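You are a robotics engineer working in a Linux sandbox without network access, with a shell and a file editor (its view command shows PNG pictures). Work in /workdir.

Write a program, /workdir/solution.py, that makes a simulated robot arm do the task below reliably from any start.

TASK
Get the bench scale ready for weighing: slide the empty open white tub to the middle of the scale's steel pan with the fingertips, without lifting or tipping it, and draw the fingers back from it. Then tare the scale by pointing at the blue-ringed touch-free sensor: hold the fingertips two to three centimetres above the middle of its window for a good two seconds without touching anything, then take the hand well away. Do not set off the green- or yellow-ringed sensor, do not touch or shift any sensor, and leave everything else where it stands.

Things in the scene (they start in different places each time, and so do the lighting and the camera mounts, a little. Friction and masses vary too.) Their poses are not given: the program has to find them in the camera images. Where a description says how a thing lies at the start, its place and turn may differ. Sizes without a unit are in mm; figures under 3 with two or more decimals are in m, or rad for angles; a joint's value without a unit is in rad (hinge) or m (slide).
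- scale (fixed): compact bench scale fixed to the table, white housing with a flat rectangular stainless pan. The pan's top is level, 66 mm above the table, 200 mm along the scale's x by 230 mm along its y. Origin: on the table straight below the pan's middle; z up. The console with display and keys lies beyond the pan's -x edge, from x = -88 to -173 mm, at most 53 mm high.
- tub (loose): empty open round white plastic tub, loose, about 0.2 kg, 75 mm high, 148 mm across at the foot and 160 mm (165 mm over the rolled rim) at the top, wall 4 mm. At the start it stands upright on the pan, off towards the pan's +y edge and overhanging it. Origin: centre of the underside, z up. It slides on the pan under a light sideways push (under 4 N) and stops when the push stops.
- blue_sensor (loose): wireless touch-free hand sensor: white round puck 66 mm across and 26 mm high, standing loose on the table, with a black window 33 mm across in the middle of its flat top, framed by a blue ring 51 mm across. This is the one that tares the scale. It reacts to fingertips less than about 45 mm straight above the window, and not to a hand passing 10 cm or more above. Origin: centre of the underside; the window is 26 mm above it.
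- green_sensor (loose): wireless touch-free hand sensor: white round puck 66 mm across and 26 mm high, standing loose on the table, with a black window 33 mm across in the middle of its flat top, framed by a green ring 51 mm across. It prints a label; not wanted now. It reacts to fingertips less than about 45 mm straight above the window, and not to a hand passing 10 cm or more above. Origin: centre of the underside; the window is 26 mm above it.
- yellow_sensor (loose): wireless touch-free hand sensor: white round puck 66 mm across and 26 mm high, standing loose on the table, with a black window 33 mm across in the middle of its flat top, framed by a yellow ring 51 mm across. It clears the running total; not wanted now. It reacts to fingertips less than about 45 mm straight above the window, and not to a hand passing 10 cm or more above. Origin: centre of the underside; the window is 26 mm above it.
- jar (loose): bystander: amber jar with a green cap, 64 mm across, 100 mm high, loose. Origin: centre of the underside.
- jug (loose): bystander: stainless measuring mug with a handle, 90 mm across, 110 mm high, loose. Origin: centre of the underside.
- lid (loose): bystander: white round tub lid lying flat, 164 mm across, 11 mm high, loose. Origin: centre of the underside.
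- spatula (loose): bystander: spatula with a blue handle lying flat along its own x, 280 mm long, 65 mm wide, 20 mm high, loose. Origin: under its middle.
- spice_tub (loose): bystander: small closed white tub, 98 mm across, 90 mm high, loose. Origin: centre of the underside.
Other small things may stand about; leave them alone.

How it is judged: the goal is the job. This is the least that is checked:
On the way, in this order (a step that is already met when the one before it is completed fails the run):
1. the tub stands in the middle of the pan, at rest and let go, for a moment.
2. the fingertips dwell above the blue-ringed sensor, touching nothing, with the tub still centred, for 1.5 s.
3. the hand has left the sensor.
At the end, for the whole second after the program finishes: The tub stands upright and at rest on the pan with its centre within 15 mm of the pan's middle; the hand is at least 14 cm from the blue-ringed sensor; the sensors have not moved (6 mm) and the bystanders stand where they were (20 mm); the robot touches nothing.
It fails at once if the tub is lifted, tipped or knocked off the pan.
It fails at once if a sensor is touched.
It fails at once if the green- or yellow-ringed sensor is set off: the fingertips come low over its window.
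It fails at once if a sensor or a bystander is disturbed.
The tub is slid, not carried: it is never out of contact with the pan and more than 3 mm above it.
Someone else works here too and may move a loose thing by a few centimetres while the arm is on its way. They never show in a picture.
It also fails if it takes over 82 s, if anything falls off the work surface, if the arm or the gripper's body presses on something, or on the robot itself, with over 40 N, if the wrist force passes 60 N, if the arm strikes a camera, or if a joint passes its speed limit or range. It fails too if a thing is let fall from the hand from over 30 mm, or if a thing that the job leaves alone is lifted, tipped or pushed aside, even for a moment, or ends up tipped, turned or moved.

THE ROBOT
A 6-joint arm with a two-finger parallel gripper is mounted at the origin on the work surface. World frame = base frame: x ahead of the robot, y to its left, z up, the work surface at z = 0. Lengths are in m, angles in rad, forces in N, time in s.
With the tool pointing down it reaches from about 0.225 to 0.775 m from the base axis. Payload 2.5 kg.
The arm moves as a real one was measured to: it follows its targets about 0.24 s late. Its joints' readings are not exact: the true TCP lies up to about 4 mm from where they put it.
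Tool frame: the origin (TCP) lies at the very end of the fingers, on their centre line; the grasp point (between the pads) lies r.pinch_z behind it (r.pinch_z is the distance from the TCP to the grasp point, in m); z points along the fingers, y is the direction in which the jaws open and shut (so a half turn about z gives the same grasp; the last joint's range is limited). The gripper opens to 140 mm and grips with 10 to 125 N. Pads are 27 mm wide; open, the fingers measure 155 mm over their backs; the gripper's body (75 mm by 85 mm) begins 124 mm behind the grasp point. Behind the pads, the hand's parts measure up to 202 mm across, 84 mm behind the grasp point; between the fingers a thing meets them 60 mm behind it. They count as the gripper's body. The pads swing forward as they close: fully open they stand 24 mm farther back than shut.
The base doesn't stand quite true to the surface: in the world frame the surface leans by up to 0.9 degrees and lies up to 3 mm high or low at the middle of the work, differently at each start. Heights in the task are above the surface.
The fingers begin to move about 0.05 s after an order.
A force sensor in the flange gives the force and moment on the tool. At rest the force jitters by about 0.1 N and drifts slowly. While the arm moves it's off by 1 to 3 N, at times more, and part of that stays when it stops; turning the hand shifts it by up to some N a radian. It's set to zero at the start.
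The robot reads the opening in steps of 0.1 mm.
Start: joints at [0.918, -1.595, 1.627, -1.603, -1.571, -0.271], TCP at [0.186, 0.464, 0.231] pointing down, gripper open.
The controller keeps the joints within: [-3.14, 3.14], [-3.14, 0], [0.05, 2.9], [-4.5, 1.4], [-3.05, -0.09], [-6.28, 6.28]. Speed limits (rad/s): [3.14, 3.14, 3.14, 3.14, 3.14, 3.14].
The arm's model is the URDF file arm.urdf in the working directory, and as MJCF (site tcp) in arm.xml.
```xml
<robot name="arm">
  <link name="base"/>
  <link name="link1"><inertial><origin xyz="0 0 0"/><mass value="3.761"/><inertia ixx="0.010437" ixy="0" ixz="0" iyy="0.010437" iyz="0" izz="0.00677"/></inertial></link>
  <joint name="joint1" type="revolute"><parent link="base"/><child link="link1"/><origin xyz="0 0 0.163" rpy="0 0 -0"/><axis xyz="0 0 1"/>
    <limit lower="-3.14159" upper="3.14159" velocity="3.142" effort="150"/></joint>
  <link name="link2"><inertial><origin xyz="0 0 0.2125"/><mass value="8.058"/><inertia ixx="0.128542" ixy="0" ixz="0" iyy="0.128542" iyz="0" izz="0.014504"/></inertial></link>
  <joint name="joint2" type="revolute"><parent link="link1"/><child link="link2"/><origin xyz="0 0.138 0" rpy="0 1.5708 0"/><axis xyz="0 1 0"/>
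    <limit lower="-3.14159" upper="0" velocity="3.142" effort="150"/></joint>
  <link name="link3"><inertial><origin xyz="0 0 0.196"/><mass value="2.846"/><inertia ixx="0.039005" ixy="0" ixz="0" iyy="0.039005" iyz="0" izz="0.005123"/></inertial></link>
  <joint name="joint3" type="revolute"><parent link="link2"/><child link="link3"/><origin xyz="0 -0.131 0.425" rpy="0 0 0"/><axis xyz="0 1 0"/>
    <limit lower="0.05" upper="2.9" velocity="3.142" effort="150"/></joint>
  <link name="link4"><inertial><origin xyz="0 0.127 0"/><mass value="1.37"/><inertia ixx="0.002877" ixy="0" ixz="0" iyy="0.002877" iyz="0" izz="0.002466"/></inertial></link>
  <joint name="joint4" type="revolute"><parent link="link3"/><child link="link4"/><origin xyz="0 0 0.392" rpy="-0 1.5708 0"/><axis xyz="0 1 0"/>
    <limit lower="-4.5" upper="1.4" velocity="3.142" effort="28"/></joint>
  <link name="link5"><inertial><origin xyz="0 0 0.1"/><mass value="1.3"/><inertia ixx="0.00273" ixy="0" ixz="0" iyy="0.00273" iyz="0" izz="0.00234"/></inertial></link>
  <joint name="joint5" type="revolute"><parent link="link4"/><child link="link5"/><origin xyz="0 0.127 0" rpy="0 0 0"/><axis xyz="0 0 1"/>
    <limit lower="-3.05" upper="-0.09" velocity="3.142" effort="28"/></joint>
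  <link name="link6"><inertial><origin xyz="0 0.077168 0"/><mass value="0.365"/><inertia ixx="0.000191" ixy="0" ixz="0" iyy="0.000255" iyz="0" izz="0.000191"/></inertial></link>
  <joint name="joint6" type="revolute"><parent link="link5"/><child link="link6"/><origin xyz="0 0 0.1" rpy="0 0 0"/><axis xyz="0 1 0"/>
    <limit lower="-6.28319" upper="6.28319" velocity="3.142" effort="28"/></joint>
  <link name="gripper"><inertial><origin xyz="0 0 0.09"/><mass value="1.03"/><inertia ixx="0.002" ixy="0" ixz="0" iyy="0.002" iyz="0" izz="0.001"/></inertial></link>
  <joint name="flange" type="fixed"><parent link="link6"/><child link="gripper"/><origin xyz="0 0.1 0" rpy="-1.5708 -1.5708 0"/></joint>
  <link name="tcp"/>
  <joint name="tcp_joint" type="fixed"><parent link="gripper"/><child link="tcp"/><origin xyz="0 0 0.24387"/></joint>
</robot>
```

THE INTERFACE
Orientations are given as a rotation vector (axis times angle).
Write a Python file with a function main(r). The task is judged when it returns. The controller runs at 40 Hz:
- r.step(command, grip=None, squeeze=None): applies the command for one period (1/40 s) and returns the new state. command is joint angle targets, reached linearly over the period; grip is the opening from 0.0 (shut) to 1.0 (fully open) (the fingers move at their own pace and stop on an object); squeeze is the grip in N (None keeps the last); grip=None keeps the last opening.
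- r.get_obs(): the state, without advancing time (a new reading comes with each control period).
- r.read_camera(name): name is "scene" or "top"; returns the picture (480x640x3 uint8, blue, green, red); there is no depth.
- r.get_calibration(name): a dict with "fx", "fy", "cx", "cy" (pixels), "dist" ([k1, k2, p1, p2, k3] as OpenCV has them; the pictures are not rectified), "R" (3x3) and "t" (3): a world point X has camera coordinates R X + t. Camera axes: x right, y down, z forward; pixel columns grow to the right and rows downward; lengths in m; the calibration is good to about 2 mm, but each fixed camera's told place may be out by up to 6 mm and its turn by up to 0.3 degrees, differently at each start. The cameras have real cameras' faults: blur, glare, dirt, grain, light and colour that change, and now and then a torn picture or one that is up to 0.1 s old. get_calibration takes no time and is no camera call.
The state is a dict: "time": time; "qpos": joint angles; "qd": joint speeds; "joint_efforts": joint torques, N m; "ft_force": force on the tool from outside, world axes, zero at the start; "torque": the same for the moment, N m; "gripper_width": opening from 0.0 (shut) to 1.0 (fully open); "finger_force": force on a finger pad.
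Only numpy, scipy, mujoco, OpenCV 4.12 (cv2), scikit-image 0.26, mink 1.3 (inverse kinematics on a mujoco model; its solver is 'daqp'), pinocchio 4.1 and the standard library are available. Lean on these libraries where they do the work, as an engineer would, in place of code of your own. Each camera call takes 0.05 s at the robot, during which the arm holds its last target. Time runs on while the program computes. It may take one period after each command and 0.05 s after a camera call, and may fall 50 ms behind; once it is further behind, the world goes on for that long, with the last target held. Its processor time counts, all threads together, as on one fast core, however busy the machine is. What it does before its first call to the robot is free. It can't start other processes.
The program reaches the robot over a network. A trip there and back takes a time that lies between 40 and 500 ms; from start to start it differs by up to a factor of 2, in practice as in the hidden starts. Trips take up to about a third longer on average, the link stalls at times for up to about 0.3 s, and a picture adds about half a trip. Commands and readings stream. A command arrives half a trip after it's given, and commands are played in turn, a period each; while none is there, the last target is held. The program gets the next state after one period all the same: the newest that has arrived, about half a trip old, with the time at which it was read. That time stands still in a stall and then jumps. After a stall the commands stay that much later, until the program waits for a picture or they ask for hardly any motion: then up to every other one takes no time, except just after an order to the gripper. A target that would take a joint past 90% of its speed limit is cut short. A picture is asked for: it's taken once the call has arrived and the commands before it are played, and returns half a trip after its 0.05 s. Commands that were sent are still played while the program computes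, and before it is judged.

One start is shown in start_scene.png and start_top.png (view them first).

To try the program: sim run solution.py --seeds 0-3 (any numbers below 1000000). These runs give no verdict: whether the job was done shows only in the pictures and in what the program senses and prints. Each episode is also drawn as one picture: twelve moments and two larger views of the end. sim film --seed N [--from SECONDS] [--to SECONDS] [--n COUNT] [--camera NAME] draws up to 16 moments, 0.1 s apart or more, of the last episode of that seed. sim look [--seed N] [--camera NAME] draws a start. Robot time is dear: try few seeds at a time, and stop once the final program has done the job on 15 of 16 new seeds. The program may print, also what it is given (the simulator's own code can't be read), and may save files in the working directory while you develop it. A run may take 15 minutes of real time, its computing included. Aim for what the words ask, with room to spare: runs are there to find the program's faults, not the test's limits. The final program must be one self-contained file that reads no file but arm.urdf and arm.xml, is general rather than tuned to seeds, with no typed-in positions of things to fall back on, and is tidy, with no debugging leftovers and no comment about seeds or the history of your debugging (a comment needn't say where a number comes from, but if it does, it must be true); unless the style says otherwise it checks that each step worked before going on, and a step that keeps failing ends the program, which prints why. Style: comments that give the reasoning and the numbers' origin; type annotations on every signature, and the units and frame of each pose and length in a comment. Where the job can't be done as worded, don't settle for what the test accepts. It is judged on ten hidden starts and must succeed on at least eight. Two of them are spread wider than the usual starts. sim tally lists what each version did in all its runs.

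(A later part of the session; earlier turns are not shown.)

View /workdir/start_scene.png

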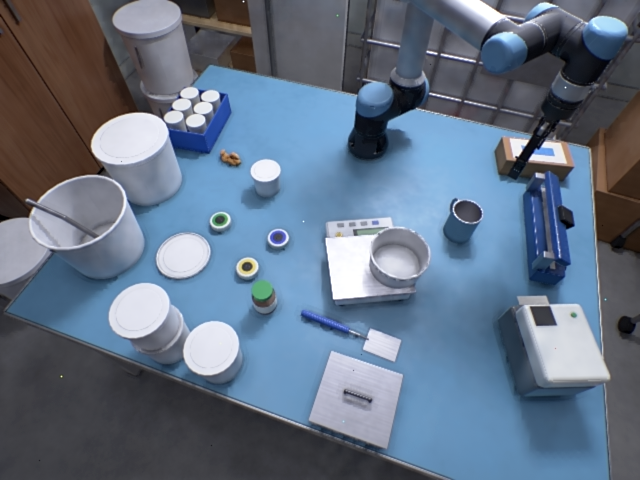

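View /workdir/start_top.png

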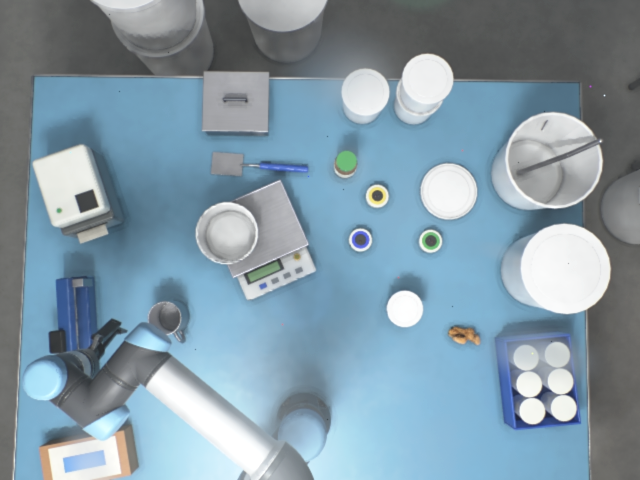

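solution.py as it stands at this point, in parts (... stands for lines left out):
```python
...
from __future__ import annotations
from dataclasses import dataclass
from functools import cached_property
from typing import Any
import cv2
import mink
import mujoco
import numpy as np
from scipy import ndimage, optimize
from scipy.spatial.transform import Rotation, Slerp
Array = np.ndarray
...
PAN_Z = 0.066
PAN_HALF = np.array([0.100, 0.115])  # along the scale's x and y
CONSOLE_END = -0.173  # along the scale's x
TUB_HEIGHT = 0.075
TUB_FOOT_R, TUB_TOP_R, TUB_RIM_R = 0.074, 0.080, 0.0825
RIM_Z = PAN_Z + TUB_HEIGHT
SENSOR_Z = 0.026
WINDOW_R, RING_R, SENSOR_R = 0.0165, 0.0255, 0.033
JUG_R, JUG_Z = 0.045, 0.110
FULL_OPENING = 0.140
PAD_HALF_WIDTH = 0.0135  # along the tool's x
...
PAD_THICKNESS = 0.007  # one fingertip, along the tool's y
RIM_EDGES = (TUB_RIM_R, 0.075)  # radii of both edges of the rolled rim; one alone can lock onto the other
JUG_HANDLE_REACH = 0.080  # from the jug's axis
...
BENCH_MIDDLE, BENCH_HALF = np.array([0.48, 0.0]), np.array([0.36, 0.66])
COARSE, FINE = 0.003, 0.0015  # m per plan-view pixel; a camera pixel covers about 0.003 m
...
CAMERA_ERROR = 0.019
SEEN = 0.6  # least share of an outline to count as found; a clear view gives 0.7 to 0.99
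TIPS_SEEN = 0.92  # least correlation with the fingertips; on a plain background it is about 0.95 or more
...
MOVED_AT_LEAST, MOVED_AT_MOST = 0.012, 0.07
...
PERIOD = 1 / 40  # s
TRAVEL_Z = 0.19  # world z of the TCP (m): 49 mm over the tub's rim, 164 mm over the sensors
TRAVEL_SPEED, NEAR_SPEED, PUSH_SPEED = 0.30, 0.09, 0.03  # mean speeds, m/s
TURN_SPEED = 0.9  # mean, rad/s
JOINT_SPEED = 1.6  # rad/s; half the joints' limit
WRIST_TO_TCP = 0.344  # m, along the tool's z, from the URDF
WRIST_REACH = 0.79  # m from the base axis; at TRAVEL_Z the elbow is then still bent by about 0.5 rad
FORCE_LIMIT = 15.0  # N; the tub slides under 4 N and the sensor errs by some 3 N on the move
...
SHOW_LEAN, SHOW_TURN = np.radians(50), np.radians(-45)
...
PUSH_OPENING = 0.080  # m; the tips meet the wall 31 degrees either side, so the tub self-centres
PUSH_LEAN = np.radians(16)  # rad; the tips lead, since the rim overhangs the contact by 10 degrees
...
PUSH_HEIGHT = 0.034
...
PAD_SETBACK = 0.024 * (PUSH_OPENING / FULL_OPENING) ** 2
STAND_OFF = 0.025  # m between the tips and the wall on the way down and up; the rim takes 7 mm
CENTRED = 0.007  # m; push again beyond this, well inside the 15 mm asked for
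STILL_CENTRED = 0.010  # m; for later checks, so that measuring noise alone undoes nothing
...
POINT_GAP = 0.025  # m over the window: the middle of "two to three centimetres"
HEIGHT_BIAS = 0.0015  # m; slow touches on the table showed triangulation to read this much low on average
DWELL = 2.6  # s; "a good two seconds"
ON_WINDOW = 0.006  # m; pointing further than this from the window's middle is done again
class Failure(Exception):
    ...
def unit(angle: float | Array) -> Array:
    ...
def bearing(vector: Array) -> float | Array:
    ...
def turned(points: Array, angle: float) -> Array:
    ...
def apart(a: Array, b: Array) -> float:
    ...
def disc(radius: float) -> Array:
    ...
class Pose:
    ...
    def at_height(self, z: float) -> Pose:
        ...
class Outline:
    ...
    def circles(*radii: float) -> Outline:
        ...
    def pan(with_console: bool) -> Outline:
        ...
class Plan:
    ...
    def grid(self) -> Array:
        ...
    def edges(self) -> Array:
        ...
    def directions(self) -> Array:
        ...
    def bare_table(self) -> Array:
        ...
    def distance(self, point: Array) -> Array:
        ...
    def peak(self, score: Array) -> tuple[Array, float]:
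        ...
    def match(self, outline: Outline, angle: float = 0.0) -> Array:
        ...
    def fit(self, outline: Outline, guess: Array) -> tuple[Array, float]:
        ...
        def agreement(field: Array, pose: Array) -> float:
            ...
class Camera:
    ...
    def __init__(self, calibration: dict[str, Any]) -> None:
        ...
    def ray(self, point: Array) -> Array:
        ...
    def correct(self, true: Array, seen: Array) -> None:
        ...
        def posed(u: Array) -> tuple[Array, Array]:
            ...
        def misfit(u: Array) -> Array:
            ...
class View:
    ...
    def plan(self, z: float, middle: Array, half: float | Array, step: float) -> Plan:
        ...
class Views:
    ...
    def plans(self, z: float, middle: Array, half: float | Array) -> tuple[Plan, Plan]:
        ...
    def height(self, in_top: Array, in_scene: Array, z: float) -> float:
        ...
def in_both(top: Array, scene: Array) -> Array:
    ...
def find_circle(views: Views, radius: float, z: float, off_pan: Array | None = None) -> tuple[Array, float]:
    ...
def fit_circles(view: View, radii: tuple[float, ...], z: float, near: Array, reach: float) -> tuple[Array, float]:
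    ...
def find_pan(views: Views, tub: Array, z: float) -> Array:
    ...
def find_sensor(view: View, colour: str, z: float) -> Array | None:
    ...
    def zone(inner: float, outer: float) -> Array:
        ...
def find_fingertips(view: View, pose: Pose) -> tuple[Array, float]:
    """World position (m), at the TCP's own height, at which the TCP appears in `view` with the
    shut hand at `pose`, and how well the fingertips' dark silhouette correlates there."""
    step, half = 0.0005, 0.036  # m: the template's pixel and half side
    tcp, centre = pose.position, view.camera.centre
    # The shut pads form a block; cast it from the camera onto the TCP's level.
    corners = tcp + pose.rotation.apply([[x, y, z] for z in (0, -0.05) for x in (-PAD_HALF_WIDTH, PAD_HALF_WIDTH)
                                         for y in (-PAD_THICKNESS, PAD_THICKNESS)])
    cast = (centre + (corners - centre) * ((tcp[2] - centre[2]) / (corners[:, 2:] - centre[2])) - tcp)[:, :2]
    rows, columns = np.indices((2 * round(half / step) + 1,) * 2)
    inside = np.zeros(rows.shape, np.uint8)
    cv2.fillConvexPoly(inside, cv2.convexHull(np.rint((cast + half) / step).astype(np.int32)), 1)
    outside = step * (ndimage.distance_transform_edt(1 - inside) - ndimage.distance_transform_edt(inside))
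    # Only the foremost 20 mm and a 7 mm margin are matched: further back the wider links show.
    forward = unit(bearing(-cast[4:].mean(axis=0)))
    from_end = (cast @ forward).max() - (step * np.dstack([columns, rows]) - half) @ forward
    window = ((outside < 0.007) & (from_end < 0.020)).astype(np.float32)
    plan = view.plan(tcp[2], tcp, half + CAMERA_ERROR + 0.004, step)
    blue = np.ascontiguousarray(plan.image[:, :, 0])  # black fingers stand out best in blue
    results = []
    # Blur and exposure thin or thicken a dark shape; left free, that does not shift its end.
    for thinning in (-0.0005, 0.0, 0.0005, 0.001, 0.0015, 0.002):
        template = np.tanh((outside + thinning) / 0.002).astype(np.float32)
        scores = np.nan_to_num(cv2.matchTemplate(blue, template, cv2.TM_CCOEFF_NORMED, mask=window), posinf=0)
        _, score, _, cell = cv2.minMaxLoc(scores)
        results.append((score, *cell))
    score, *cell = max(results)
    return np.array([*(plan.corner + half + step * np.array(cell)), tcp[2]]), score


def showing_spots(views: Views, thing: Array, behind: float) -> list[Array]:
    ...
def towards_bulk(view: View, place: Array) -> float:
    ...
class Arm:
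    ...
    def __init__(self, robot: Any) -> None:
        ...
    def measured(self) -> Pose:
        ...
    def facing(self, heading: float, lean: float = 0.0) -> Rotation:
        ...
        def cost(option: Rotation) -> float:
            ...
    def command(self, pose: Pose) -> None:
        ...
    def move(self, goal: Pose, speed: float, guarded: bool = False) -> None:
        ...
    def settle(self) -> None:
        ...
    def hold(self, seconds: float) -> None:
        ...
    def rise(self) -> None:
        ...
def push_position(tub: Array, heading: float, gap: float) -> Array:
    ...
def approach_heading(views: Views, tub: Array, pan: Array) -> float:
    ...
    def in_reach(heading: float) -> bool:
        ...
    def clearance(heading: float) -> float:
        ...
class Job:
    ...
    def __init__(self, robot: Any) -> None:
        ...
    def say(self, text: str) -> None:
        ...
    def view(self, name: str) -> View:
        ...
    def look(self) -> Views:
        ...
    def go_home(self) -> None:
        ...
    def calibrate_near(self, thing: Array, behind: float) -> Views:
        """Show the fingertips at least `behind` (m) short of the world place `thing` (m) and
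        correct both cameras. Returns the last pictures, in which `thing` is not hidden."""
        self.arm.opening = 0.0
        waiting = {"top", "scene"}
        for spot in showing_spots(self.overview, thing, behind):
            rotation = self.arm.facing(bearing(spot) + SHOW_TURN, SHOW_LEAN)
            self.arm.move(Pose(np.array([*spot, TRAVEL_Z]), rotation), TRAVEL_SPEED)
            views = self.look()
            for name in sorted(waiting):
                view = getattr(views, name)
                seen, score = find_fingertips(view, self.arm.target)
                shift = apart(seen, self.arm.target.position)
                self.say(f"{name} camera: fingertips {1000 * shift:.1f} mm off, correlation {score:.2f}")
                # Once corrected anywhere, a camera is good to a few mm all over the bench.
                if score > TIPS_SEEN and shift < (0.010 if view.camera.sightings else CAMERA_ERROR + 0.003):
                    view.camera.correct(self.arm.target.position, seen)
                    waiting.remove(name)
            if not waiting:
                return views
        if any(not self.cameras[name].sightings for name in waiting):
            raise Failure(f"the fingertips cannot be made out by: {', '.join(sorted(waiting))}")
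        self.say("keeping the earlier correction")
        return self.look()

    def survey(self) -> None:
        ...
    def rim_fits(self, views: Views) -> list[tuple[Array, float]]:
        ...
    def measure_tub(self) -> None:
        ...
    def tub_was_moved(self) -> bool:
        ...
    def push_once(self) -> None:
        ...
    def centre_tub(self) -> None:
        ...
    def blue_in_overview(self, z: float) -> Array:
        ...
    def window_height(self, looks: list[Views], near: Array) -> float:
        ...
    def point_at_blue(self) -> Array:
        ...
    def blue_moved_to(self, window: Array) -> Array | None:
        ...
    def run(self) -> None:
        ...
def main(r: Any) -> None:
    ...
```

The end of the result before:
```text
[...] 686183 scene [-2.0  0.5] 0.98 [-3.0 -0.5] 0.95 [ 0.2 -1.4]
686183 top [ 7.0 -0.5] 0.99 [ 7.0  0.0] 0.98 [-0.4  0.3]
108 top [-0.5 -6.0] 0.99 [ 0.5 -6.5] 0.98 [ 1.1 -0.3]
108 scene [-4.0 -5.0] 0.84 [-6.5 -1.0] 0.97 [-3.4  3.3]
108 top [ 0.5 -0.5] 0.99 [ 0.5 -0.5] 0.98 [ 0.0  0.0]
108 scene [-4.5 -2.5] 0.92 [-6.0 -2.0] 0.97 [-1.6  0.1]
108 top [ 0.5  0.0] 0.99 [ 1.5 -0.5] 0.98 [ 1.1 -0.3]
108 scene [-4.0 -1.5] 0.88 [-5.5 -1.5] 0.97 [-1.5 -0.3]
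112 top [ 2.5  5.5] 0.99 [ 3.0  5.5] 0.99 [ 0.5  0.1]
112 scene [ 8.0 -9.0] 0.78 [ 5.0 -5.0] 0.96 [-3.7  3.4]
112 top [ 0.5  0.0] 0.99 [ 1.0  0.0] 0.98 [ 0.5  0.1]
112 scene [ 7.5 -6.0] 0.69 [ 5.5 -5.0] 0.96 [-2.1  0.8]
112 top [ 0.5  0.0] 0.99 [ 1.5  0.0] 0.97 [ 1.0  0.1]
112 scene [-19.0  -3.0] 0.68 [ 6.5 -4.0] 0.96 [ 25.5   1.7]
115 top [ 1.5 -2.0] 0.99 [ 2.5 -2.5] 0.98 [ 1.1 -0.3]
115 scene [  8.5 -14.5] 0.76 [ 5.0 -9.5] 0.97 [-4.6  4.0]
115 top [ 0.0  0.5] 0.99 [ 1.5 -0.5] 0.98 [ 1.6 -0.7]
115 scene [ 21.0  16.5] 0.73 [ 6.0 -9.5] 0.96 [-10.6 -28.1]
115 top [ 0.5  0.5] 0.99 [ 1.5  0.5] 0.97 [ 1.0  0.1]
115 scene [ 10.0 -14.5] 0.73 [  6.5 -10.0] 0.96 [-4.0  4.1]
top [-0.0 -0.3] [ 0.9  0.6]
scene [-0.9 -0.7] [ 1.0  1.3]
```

```bash
cd /workdir; python - <<'E'
s=open('solution.py').read()
def rep(a,b):
    global s
    assert s.count(a)==1,a
    s=s.replace(a,b)
i=s.index("    blue = np.ascontiguousarray(plan.image");j=s.index("    score, *cell = max(results)")
s=s[:i]+'''    blue, _, red = cv2.split(plan.image)
    results = []
    # Black fingers are sharpest in the blue channel. Mirroring a lamp they are as bright as the
    # table, but still grey, so then their lack of blue tint shows them.
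    for layer in (blue, blue - red):
        # Blur and exposure thin or thicken the shape; left free, that does not shift its end.
        for thinning in (-0.0005, 0.0, 0.0005, 0.001, 0.0015, 0.002):
            template = np.tanh((outside + thinning) / 0.002).astype(np.float32)
            scores = cv2.matchTemplate(layer, template, cv2.TM_CCOEFF_NORMED, mask=window)
            scores[~(np.abs(scores) <= 1)] = 0  # a blown-out, even patch divides by zero
            _, score, _, cell = cv2.minMaxLoc(scores)
            results.append((score, *cell))
'''+s[j:]
rep("the fingertips' dark silhouette","the fingertips' silhouette")
rep('''        for spot in showing_spots(self.overview, thing, behind):
            rotation = self.arm.facing(bearing(spot) + SHOW_TURN, SHOW_LEAN)
''','''        # Each new try has another background, and a roll about the fingers that sends glare elsewhere.
        for spot, roll in zip(showing_spots(self.overview, thing, behind), np.radians([0, 30, -30])):
            rotation = self.arm.facing(bearing(spot) + SHOW_TURN, SHOW_LEAN) * Rotation.from_euler("z", roll)
''')
rep("Returns the last pictures, in which `thing` is not hidden.","Returns the last pictures, which show what lies ahead of the hand.")
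open('solution.py','w').write(s)
E
cat > dev/injD.py <<'E'
_f=find_fingertips; N=[0]
def find_fingertips(v,p):
    q,s=_f(v,p); N[0]+=1; print('   true',((q-p.position)[:2]*1e3).round(1),round(s,2))
    return q,(s if (N[0]-1)%6>=4 else 0.0)
E
cat solution.py dev/injD.py > dev/iD.py; sim run solution.py --seeds 108,112 | grep -v drawn; sim run dev/iD.py --seeds 115
```

```text
seed 108: ran (35.6 s, 1.17 s of it while the program computed)
  peaks (forces smoothed over 0.04 s; joint_speed as a share of its limit): {'wrist_N': 1.22, 'joint_speed': 0.45}
  printed:
      3.4 s  scene camera: fingertips 6.6 mm off, correlation 0.97
      3.4 s  top camera: fingertips 6.0 mm off, correlation 0.99
      3.4 s  tub 53.1 mm from the pan's middle [0.549 0.153 0.07 ]
     16.3 s  tub 1.6 mm from the pan's middle [0.55  0.152 0.07 ]
     20.4 s  scene camera: fingertips 2.1 mm off, correlation 0.99
     20.4 s  top camera: fingertips 1.0 mm off, correlation 0.99
     20.4 s  blue window at [ 0.6913 -0.1876  0.0303]
     33.2 s  tub 1.5 mm from the pan's middle [0.55  0.152 0.07 ]
     33.2 s  the blue window is now 0.0 mm from the place aimed at
     33.2 s  done: the tub is centred and the fingertips were held over the tare sensor
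seed 112: ran (37.98 s, 1.18 s of it while the program computed)
  peaks (forces smoothed over 0.04 s; joint_speed as a share of its limit): {'wrist_N': 2.04, 'joint_speed': 0.5}
  printed:
      3.6 s  scene camera: fingertips 7.1 mm off, correlation 0.96
      3.6 s  top camera: fingertips 6.0 mm off, correlation 0.99
      3.6 s  tub 69.4 mm from the pan's middle [0.507 0.17  0.064]
     18.4 s  tub 3.5 mm from the pan's middle [0.507 0.169 0.064]
     22.6 s  scene camera: fingertips 2.5 mm off, correlation 0.99
     22.6 s  top camera: fingertips 1.1 mm off, correlation 0.99
     22.6 s  blue window at [ 0.4827 -0.2838  0.0269]
     35.3 s  tub 3.5 mm from the pan's middle [0.507 0.169 0.064]
     35.3 s  the blue window is now 0.0 mm from the place aimed at
     35.3 s  done: the tub is centred and the fingertips were held over the tare sensor
2 run
seed 115: ran (66.59 s, 1.7 s of it while the program computed)
  peaks (forces smoothed over 0.04 s; joint_speed as a share of its limit): {'wrist_N': 1.19, 'joint_speed': 0.5}
  printed:
       true [ 5.  -9.5] 0.97
      3.8 s  scene camera: fingertips 10.7 mm off, correlation 0.00
       true [ 1.5 -2. ] 0.99
      3.8 s  top camera: fingertips 2.5 mm off, correlation 0.00
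       true [  7.5 -12. ] 0.97
      6.5 s  scene camera: fingertips 14.2 mm off, correlation 0.00
       true [ 2.5 -2.5] 0.99
      6.5 s  top camera: fingertips 3.5 mm off, correlation 0.00
       true [  7.5 -10.5] 0.98
      9.7 s  scene camera: fingertips 12.9 mm off, correlation 0.98
       true [ 2.5 -2. ] 0.99
      9.7 s  top camera: fingertips 3.2 mm off, correlation 0.99
      9.7 s  tub 59.5 mm from the pan's middle [0.54  0.151 0.064]
     25.8 s  tub 9.6 mm from the pan's middle [0.541 0.151 0.064]
     39.4 s  tub 1.5 mm from the pan's middle [0.541 0.151 0.064]
       true [-2.  -0.5] 0.99
     43.5 s  scene camera: fingertips 2.1 mm off, correlation 0.00
       true [-2.   1.5] 0.99
     43.5 s  top camera: fingertips 2.5 mm off, correlation 0.00
       true [-1.  -0.5] 0.97
     46.9 s  scene camera: fingertips 1.1 mm off, correlation 0.00
       true [-0.5 -0.5] 0.99
     46.9 s  top camera: fingertips 0.7 mm off, correlation 0.00
       true [0. 0.] 0.98
     50.1 s  scene camera: fingertips 0.0 mm off, correlation 0.98
       true [0.5 0. ] 0.99
     50.1 s  top camera: fingertips 0.5 mm off, correlation 0.99
     50.1 s  blue window at [ 0.4845 -0.0769  0.0265]
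     63.7 s  tub 1.6 mm from the pan's middle [0.541 0.151 0.064]
     63.7 s  the blue window is now 0.1 mm from the place aimed at
     63.7 s  done: the tub is centred and the fingertips were held over the tare sensor
seed 115 drawn, picture: /workdir/pics/film_74_115.png
1 run
```

```bash
cd /workdir; md5sum solution.py; sim run solution.py --seeds 200-207 > dev/f1.log; grep -v -e drawn -e printed dev/f1.log | cut -c1-110 | grep -v "correlation 0.9[5-9]" | grep -v "correlation 1.00"
```

```text
fa042dac95f508abf4d616b2be506a33  solution.py
seed 200: ran (37.92 s, 1.47 s of it while the program computed)
  peaks (forces smoothed over 0.04 s; joint_speed as a share of its limit): {'wrist_N': 1.31, 'joint_speed': 0
      3.6 s  tub 65.5 mm from the pan's middle [0.537 0.156 0.069]
     18.2 s  tub 0.6 mm from the pan's middle [0.537 0.155 0.069]
     22.7 s  scene camera: fingertips 3.2 mm off, correlation 0.93
     22.7 s  blue window at [ 0.4742 -0.2949  0.0282]
     35.3 s  tub 0.7 mm from the pan's middle [0.537 0.155 0.069]
     35.3 s  the blue window is now 0.0 mm from the place aimed at
     35.3 s  done: the tub is centred and the fingertips were held over the tare sensor
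seed 201: ran (38.22 s, 1.38 s of it while the program computed)
  peaks (forces smoothed over 0.04 s; joint_speed as a share of its limit): {'wrist_N': 1.41, 'joint_speed': 0
      3.7 s  tub 63.7 mm from the pan's middle [0.558 0.146 0.067]
     18.7 s  tub 1.1 mm from the pan's middle [0.558 0.145 0.067]
     23.0 s  blue window at [ 0.5453 -0.2089  0.0232]
     35.5 s  tub 1.2 mm from the pan's middle [0.559 0.145 0.067]
     35.5 s  the blue window is now 0.0 mm from the place aimed at
     35.5 s  done: the tub is centred and the fingertips were held over the tare sensor
seed 202: ran (37.84 s, 1.5 s of it while the program computed)
  peaks (forces smoothed over 0.04 s; joint_speed as a share of its limit): {'wrist_N': 1.22, 'joint_speed': 0
      3.6 s  tub 64.7 mm from the pan's middle [0.52  0.137 0.066]
     17.6 s  tub 1.6 mm from the pan's middle [0.52  0.137 0.066]
     22.4 s  blue window at [ 0.5039 -0.4303  0.0256]
     35.3 s  tub 1.7 mm from the pan's middle [0.521 0.137 0.066]
     35.3 s  the blue window is now 0.1 mm from the place aimed at
     35.3 s  done: the tub is centred and the fingertips were held over the tare sensor
seed 203: ran (39.31 s, 1.38 s of it while the program computed)
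  peaks (forces smoothed over 0.04 s; joint_speed as a share of its limit): {'wrist_N': 1.2, 'joint_speed': 0.
      5.0 s  tub 75.5 mm from the pan's middle [0.545 0.131 0.064]
     20.2 s  tub 2.9 mm from the pan's middle [0.545 0.13  0.064]
     24.2 s  blue window at [ 0.5462 -0.0815  0.0289]
     36.6 s  tub 3.3 mm from the pan's middle [0.545 0.13  0.064]
     36.6 s  the blue window is now 0.0 mm from the place aimed at
     36.6 s  done: the tub is centred and the fingertips were held over the tare sensor
seed 204: ran (35.39 s, 1.3 s of it while the program computed)
  peaks (forces smoothed over 0.04 s; joint_speed as a share of its limit): {'wrist_N': 1.25, 'joint_speed': 0
      3.5 s  tub 62.0 mm from the pan's middle [0.531 0.167 0.07 ]
     17.1 s  tub 1.4 mm from the pan's middle [0.531 0.166 0.07 ]
     20.9 s  blue window at [ 0.483  -0.1146  0.0283]
     32.9 s  tub 1.4 mm from the pan's middle [0.532 0.166 0.07 ]
     32.9 s  the blue window is now 0.0 mm from the place aimed at
     32.9 s  done: the tub is centred and the fingertips were held over the tare sensor
seed 205: ran (37.51 s, 1.43 s of it while the program computed)
  peaks (forces smoothed over 0.04 s; joint_speed as a share of its limit): {'wrist_N': 1.19, 'joint_speed': 0
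      3.9 s  tub 52.3 mm from the pan's middle [0.553 0.121 0.074]
     18.2 s  tub 1.2 mm from the pan's middle [0.553 0.119 0.074]
     22.4 s  blue window at [ 0.5703 -0.1668  0.0281]
     34.9 s  tub 1.1 mm from the pan's middle [0.554 0.119 0.074]
     34.9 s  the blue window is now 0.0 mm from the place aimed at
     34.9 s  done: the tub is centred and the fingertips were held over the tare sensor
seed 206: ran (35.47 s, 1.32 s of it while the program computed)
  peaks (forces smoothed over 0.04 s; joint_speed as a share of its limit): {'wrist_N': 1.18, 'joint_speed': 0
      3.5 s  tub 56.5 mm from the pan's middle [0.55  0.135 0.065]
     17.5 s  tub 2.9 mm from the pan's middle [0.55  0.134 0.065]
     21.2 s  blue window at [ 0.4907 -0.0651  0.0238]
     33.0 s  tub 2.9 mm from the pan's middle [0.55  0.133 0.065]
     33.0 s  the blue window is now 0.0 mm from the place aimed at
     33.0 s  done: the tub is centred and the fingertips were held over the tare sensor
seed 207: ran (40.57 s, 1.32 s of it while the program computed)
  peaks (forces smoothed over 0.04 s; joint_speed as a share of its limit): {'wrist_N': 1.25, 'joint_speed': 0
      3.8 s  tub 65.7 mm from the pan's middle [0.517 0.142 0.071]
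     19.5 s  tub 2.0 mm from the pan's middle [0.516 0.141 0.071]
     24.2 s  blue window at [ 0.526  -0.2766  0.0309]
     37.6 s  tub 2.1 mm from the pan's middle [0.517 0.141 0.071]
     37.6 s  the blue window is now 0.1 mm from the place aimed at
     37.6 s  done: the tub is centred and the fingertips were held over the tare sensor
8 run
```

```bash
cd /workdir; sim run solution.py --seeds 208-215 > dev/f2.log; grep -v -e drawn -e printed dev/f2.log | cut -c1-120 | grep -v "correlation 0.9[5-9]" | grep -v "correlation 1.00"; python - <<'E'
import cv2,glob,numpy as np
T=[];U=[]
for s in range(200,216):
    im=cv2.imread(glob.glob(f'pics/film_*_{s}.png')[0]);t=im[675+110:675+340,120:500].copy();cv2.putText(t,str(s),(5,20),0,.6,(0,255,255));T.append(cv2.resize(t,None,fx=1.25,fy=1.25))
cv2.imwrite('dev/z.png',np.vstack([np.hstack(T[i:i+4]) for i in range(0,16,4)]))
E
```

View /workdir/dev/z.png

```text
seed 208: ran (36.72 s, 1.39 s of it while the program computed)
  peaks (forces smoothed over 0.04 s; joint_speed as a share of its limit): {'wrist_N': 1.58, 'joint_speed': 0.5}
      3.5 s  tub 67.7 mm from the pan's middle [0.54  0.15  0.067]
     18.1 s  tub 4.2 mm from the pan's middle [0.541 0.148 0.067]
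     21.9 s  blue window at [ 0.5985 -0.1745  0.0251]
     34.2 s  tub 4.0 mm from the pan's middle [0.542 0.148 0.067]
     34.2 s  the blue window is now 0.0 mm from the place aimed at
     34.2 s  done: the tub is centred and the fingertips were held over the tare sensor
seed 209: ran (39.53 s, 1.6 s of it while the program computed)
  peaks (forces smoothed over 0.04 s; joint_speed as a share of its limit): {'wrist_N': 1.26, 'joint_speed': 0.49}
      3.9 s  tub 74.7 mm from the pan's middle [0.517 0.149 0.065]
     19.4 s  tub 3.3 mm from the pan's middle [0.517 0.148 0.065]
     23.8 s  blue window at [ 0.4601 -0.221   0.0283]
     36.7 s  tub 3.3 mm from the pan's middle [0.518 0.148 0.065]
     36.7 s  the blue window is now 0.0 mm from the place aimed at
     36.7 s  done: the tub is centred and the fingertips were held over the tare sensor
seed 210: ran (37.45 s, 1.48 s of it while the program computed)
  peaks (forces smoothed over 0.04 s; joint_speed as a share of its limit): {'wrist_N': 1.22, 'joint_speed': 0.5}
      3.7 s  tub 71.7 mm from the pan's middle [0.542 0.157 0.064]
     17.7 s  tub 1.3 mm from the pan's middle [0.543 0.156 0.064]
     22.2 s  blue window at [ 0.522  -0.392   0.0277]
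     35.0 s  tub 1.3 mm from the pan's middle [0.543 0.156 0.064]
     35.0 s  the blue window is now 0.0 mm from the place aimed at
     35.0 s  done: the tub is centred and the fingertips were held over the tare sensor
seed 211: ran (39.63 s, 1.54 s of it while the program computed)
  peaks (forces smoothed over 0.04 s; joint_speed as a share of its limit): {'wrist_N': 1.88, 'joint_speed': 0.5}
      4.0 s  tub 79.2 mm from the pan's middle [0.524 0.132 0.066]
     19.7 s  tub 2.5 mm from the pan's middle [0.524 0.131 0.066]
     24.0 s  blue window at [ 0.583  -0.0847  0.0248]
     36.7 s  tub 2.6 mm from the pan's middle [0.525 0.131 0.066]
     36.7 s  the blue window is now 0.0 mm from the place aimed at
     36.7 s  done: the tub is centred and the fingertips were held over the tare sensor
seed 212: ran (36.91 s, 1.38 s of it while the program computed)
  peaks (forces smoothed over 0.04 s; joint_speed as a share of its limit): {'wrist_N': 1.78, 'joint_speed': 0.5}
      3.6 s  tub 58.1 mm from the pan's middle [0.531 0.126 0.068]
     17.5 s  tub 3.8 mm from the pan's middle [0.531 0.126 0.068]
     21.7 s  blue window at [ 0.3832 -0.3515  0.0309]
     34.4 s  tub 3.8 mm from the pan's middle [0.533 0.125 0.068]
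     34.4 s  the blue window is now 0.1 mm from the place aimed at
     34.4 s  done: the tub is centred and the fingertips were held over the tare sensor
seed 213: ran (39.17 s, 1.5 s of it while the program computed)
  peaks (forces smoothed over 0.04 s; joint_speed as a share of its limit): {'wrist_N': 1.25, 'joint_speed': 0.45}
      3.6 s  tub 72.2 mm from the pan's middle [0.538 0.161 0.068]
     18.4 s  tub 3.6 mm from the pan's middle [0.538 0.158 0.068]
     23.2 s  blue window at [ 0.5292 -0.4437  0.0285]
     36.5 s  tub 3.5 mm from the pan's middle [0.538 0.158 0.068]
     36.5 s  the blue window is now 0.0 mm from the place aimed at
     36.5 s  done: the tub is centred and the fingertips were held over the tare sensor
seed 214: ran (36.87 s, 1.31 s of it while the program computed)
  peaks (forces smoothed over 0.04 s; joint_speed as a share of its limit): {'wrist_N': 1.51, 'joint_speed': 0.5}
      3.5 s  tub 73.4 mm from the pan's middle [0.504 0.134 0.067]
     18.0 s  tub 2.5 mm from the pan's middle [0.504 0.134 0.067]
     22.0 s  blue window at [ 0.7076 -0.0827  0.0266]
     34.3 s  tub 2.5 mm from the pan's middle [0.505 0.134 0.067]
     34.3 s  the blue window is now 0.0 mm from the place aimed at
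     34.3 s  done: the tub is centred and the fingertips were held over the tare sensor
seed 215: ran (36.95 s, 1.29 s of it while the program computed)
  peaks (forces smoothed over 0.04 s; joint_speed as a share of its limit): {'wrist_N': 1.29, 'joint_speed': 0.49}
      3.7 s  tub 52.2 mm from the pan's middle [0.553 0.107 0.065]
     17.6 s  tub 3.3 mm from the pan's middle [0.554 0.106 0.065]
     21.9 s  blue window at [ 0.4932 -0.2365  0.025 ]
     34.3 s  tub 3.4 mm from the pan's middle [0.555 0.105 0.065]
     34.3 s  the blue window is now 0.1 mm from the place aimed at
     34.3 s  done: the tub is centred and the fingertips were held over the tare sensor
8 run
```

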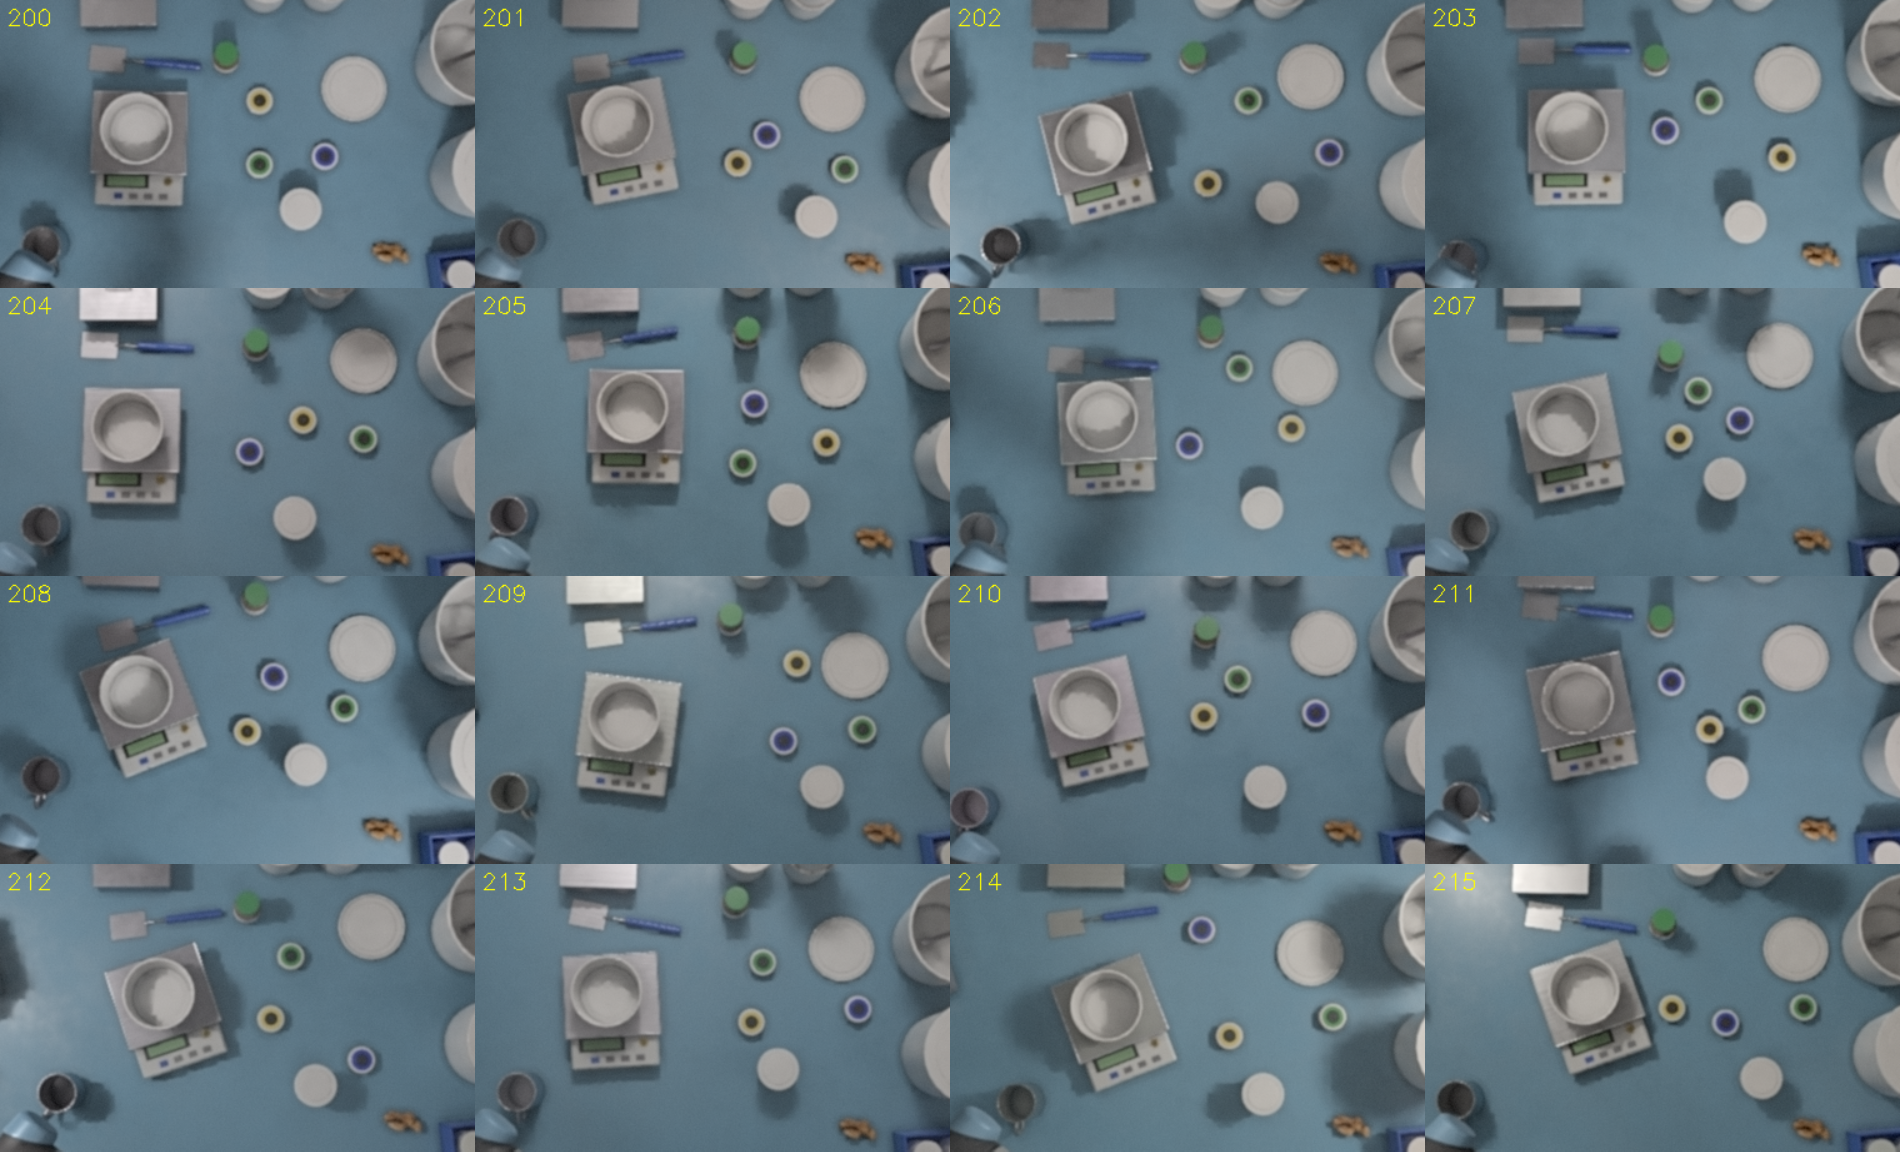

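```bash
cd /workdir; python - <<'E'
import cv2,glob,numpy as np
T=[]
for s in range(200,216):
    im=cv2.imread(glob.glob(f'pics/film_*_{s}.png')[0]).astype('f');a=im[0:225,0:300];b=im[450:675,900:1200];b=b*a.mean((0,1))/b.mean((0,1))
    T.append(cv2.resize(np.clip(128+2*(b-a),0,255).astype('u1')[60:190,50:250],None,fx=2.3,fy=2.3))
cv2.imwrite('dev/z.png',np.vstack([np.hstack(T[i:i+4]) for i in range(0,16,4)]))
E
md5sum solution.py; awk 'length>120' solution.py; grep -n -i -E "seed|debug|pickle|open\(" solution.py; sim tally | tail -15
```

View /workdir/dev/z.png

```text
fa042dac95f508abf4d616b2be506a33  solution.py
versions 1-3: 27 runs
version 4, dev/e2.py: 3 runs, on seeds 1-2,4; peak wrist force 2 N, highest fall 0 mm, largest shift of a thing to be left alone 0 mm
version 5, solution.py: 3 runs, on seeds 0-2; peak wrist force 2 N, highest fall 0 mm, largest shift of a thing to be left alone 0 mm
version 6, dev/gt.py: 6 runs, on seeds 0,3,8,11,19,21; peak wrist force 12 N, highest fall 0 mm, largest shift of a thing to be left alone 0 mm
version 7, dev/gt.py: 4 runs, on seeds 9,18,21-22; peak wrist force 8 N, highest fall 0 mm, largest shift of a thing to be left alone 0 mm
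version 8, dev/logged.py: 6 runs, on seeds 9,30-34; peak wrist force 1 N, highest fall 0 mm, largest shift of a thing to be left alone 0 mm
version 9, dev/iA.py: 1 runs, on seeds 35; peak wrist force 1 N, highest fall 0 mm, largest shift of a thing to be left alone 0 mm
version 10, dev/iB.py: 1 runs, on seeds 31; peak wrist force 2 N, highest fall 0 mm, largest shift of a thing to be left alone 0 mm
version 11, dev/iC.py: 1 runs, on seeds 37; peak wrist force 1 N, highest fall 0 mm, largest shift of a thing to be left alone 0 mm
version 12, solution.py: 16 runs, on seeds 100-115; peak wrist force 2 N, highest fall 0 mm, largest shift of a thing to be left alone 0 mm
version 13, dev/logged.py: 3 runs, on seeds 108,112,115; peak wrist force 1 N, highest fall 0 mm, largest shift of a thing to be left alone 0 mm
version 14, solution.py as it stands: 18 runs, on seeds 108,112,200-215; peak wrist force 2 N, highest fall 0 mm, largest shift of a thing to be left alone 0 mm
version 15, dev/iD.py: 1 runs, on seeds 115; peak wrist force 1 N, highest fall 0 mm, largest shift of a thing to be left alone 0 mm
```

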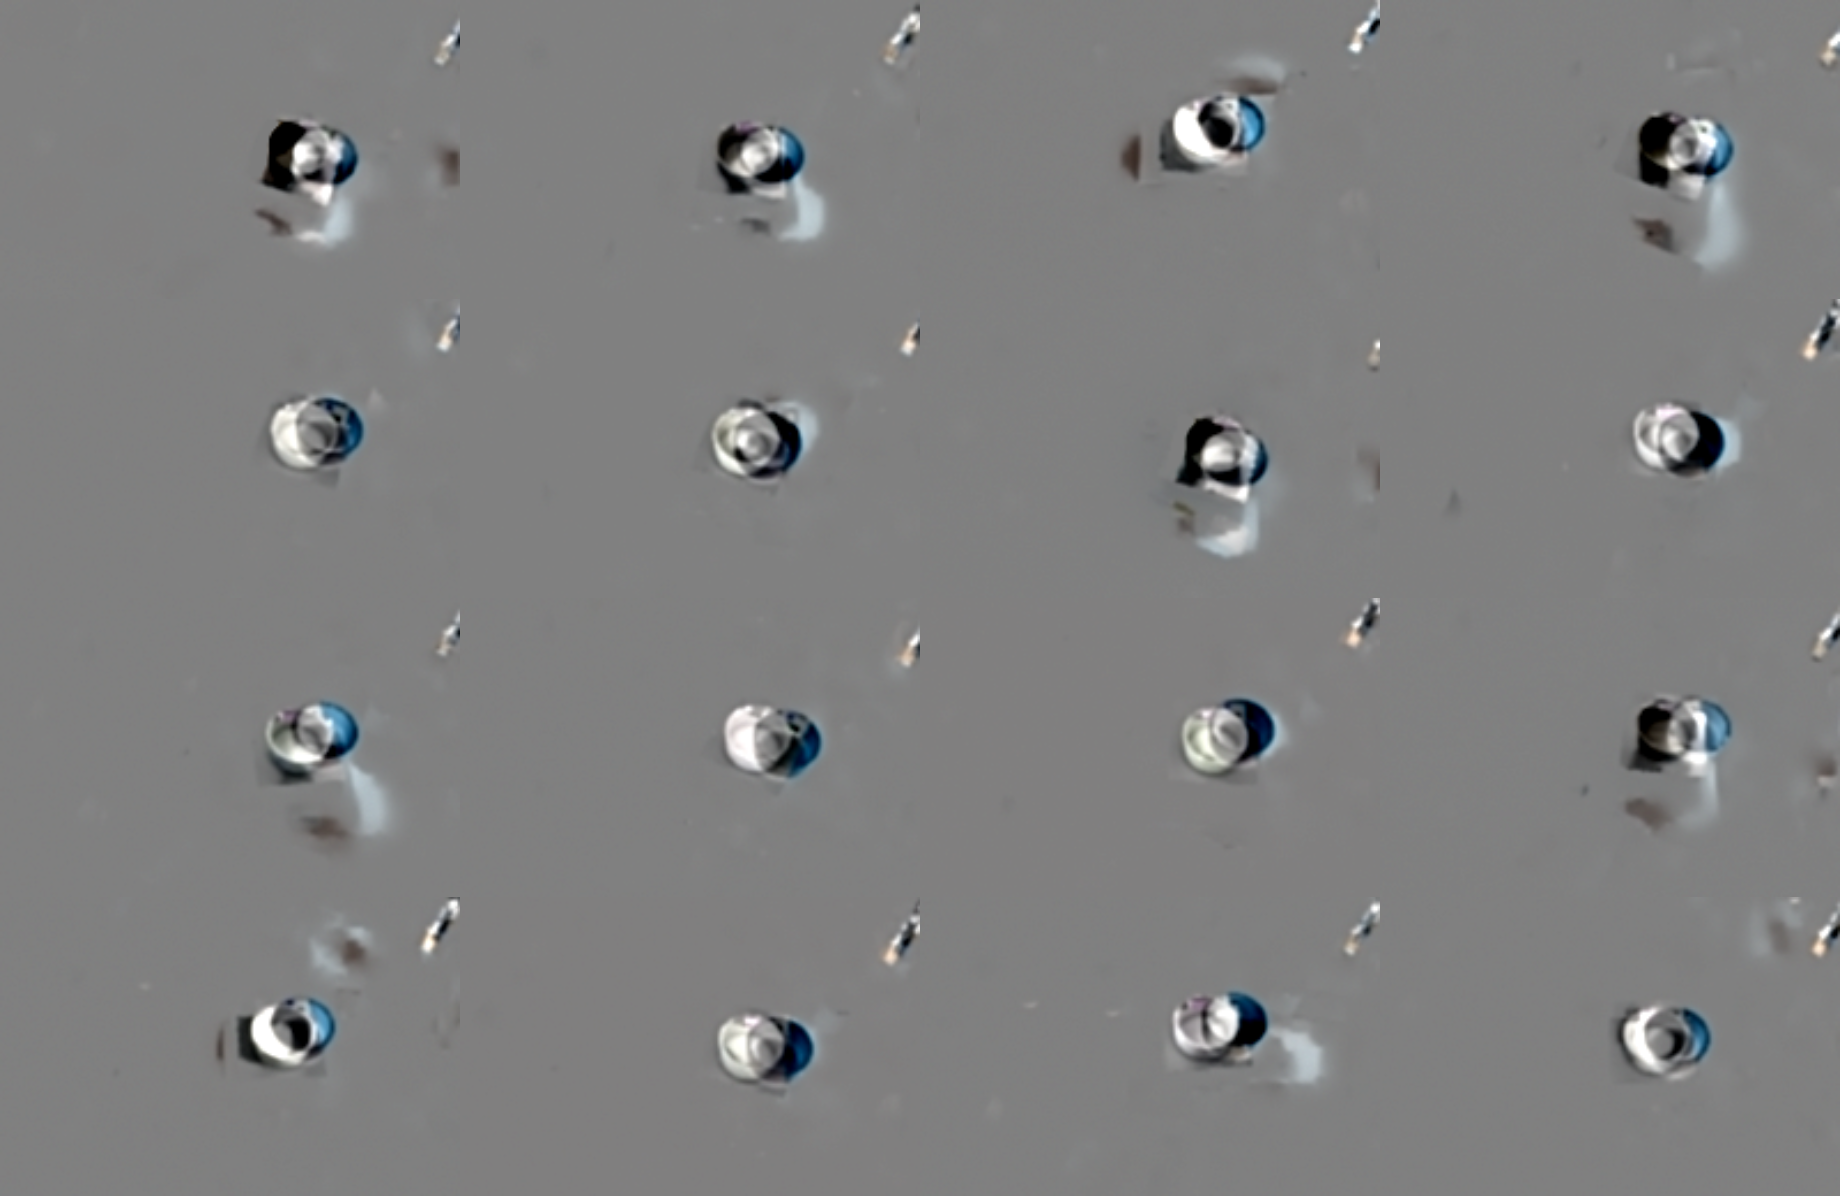

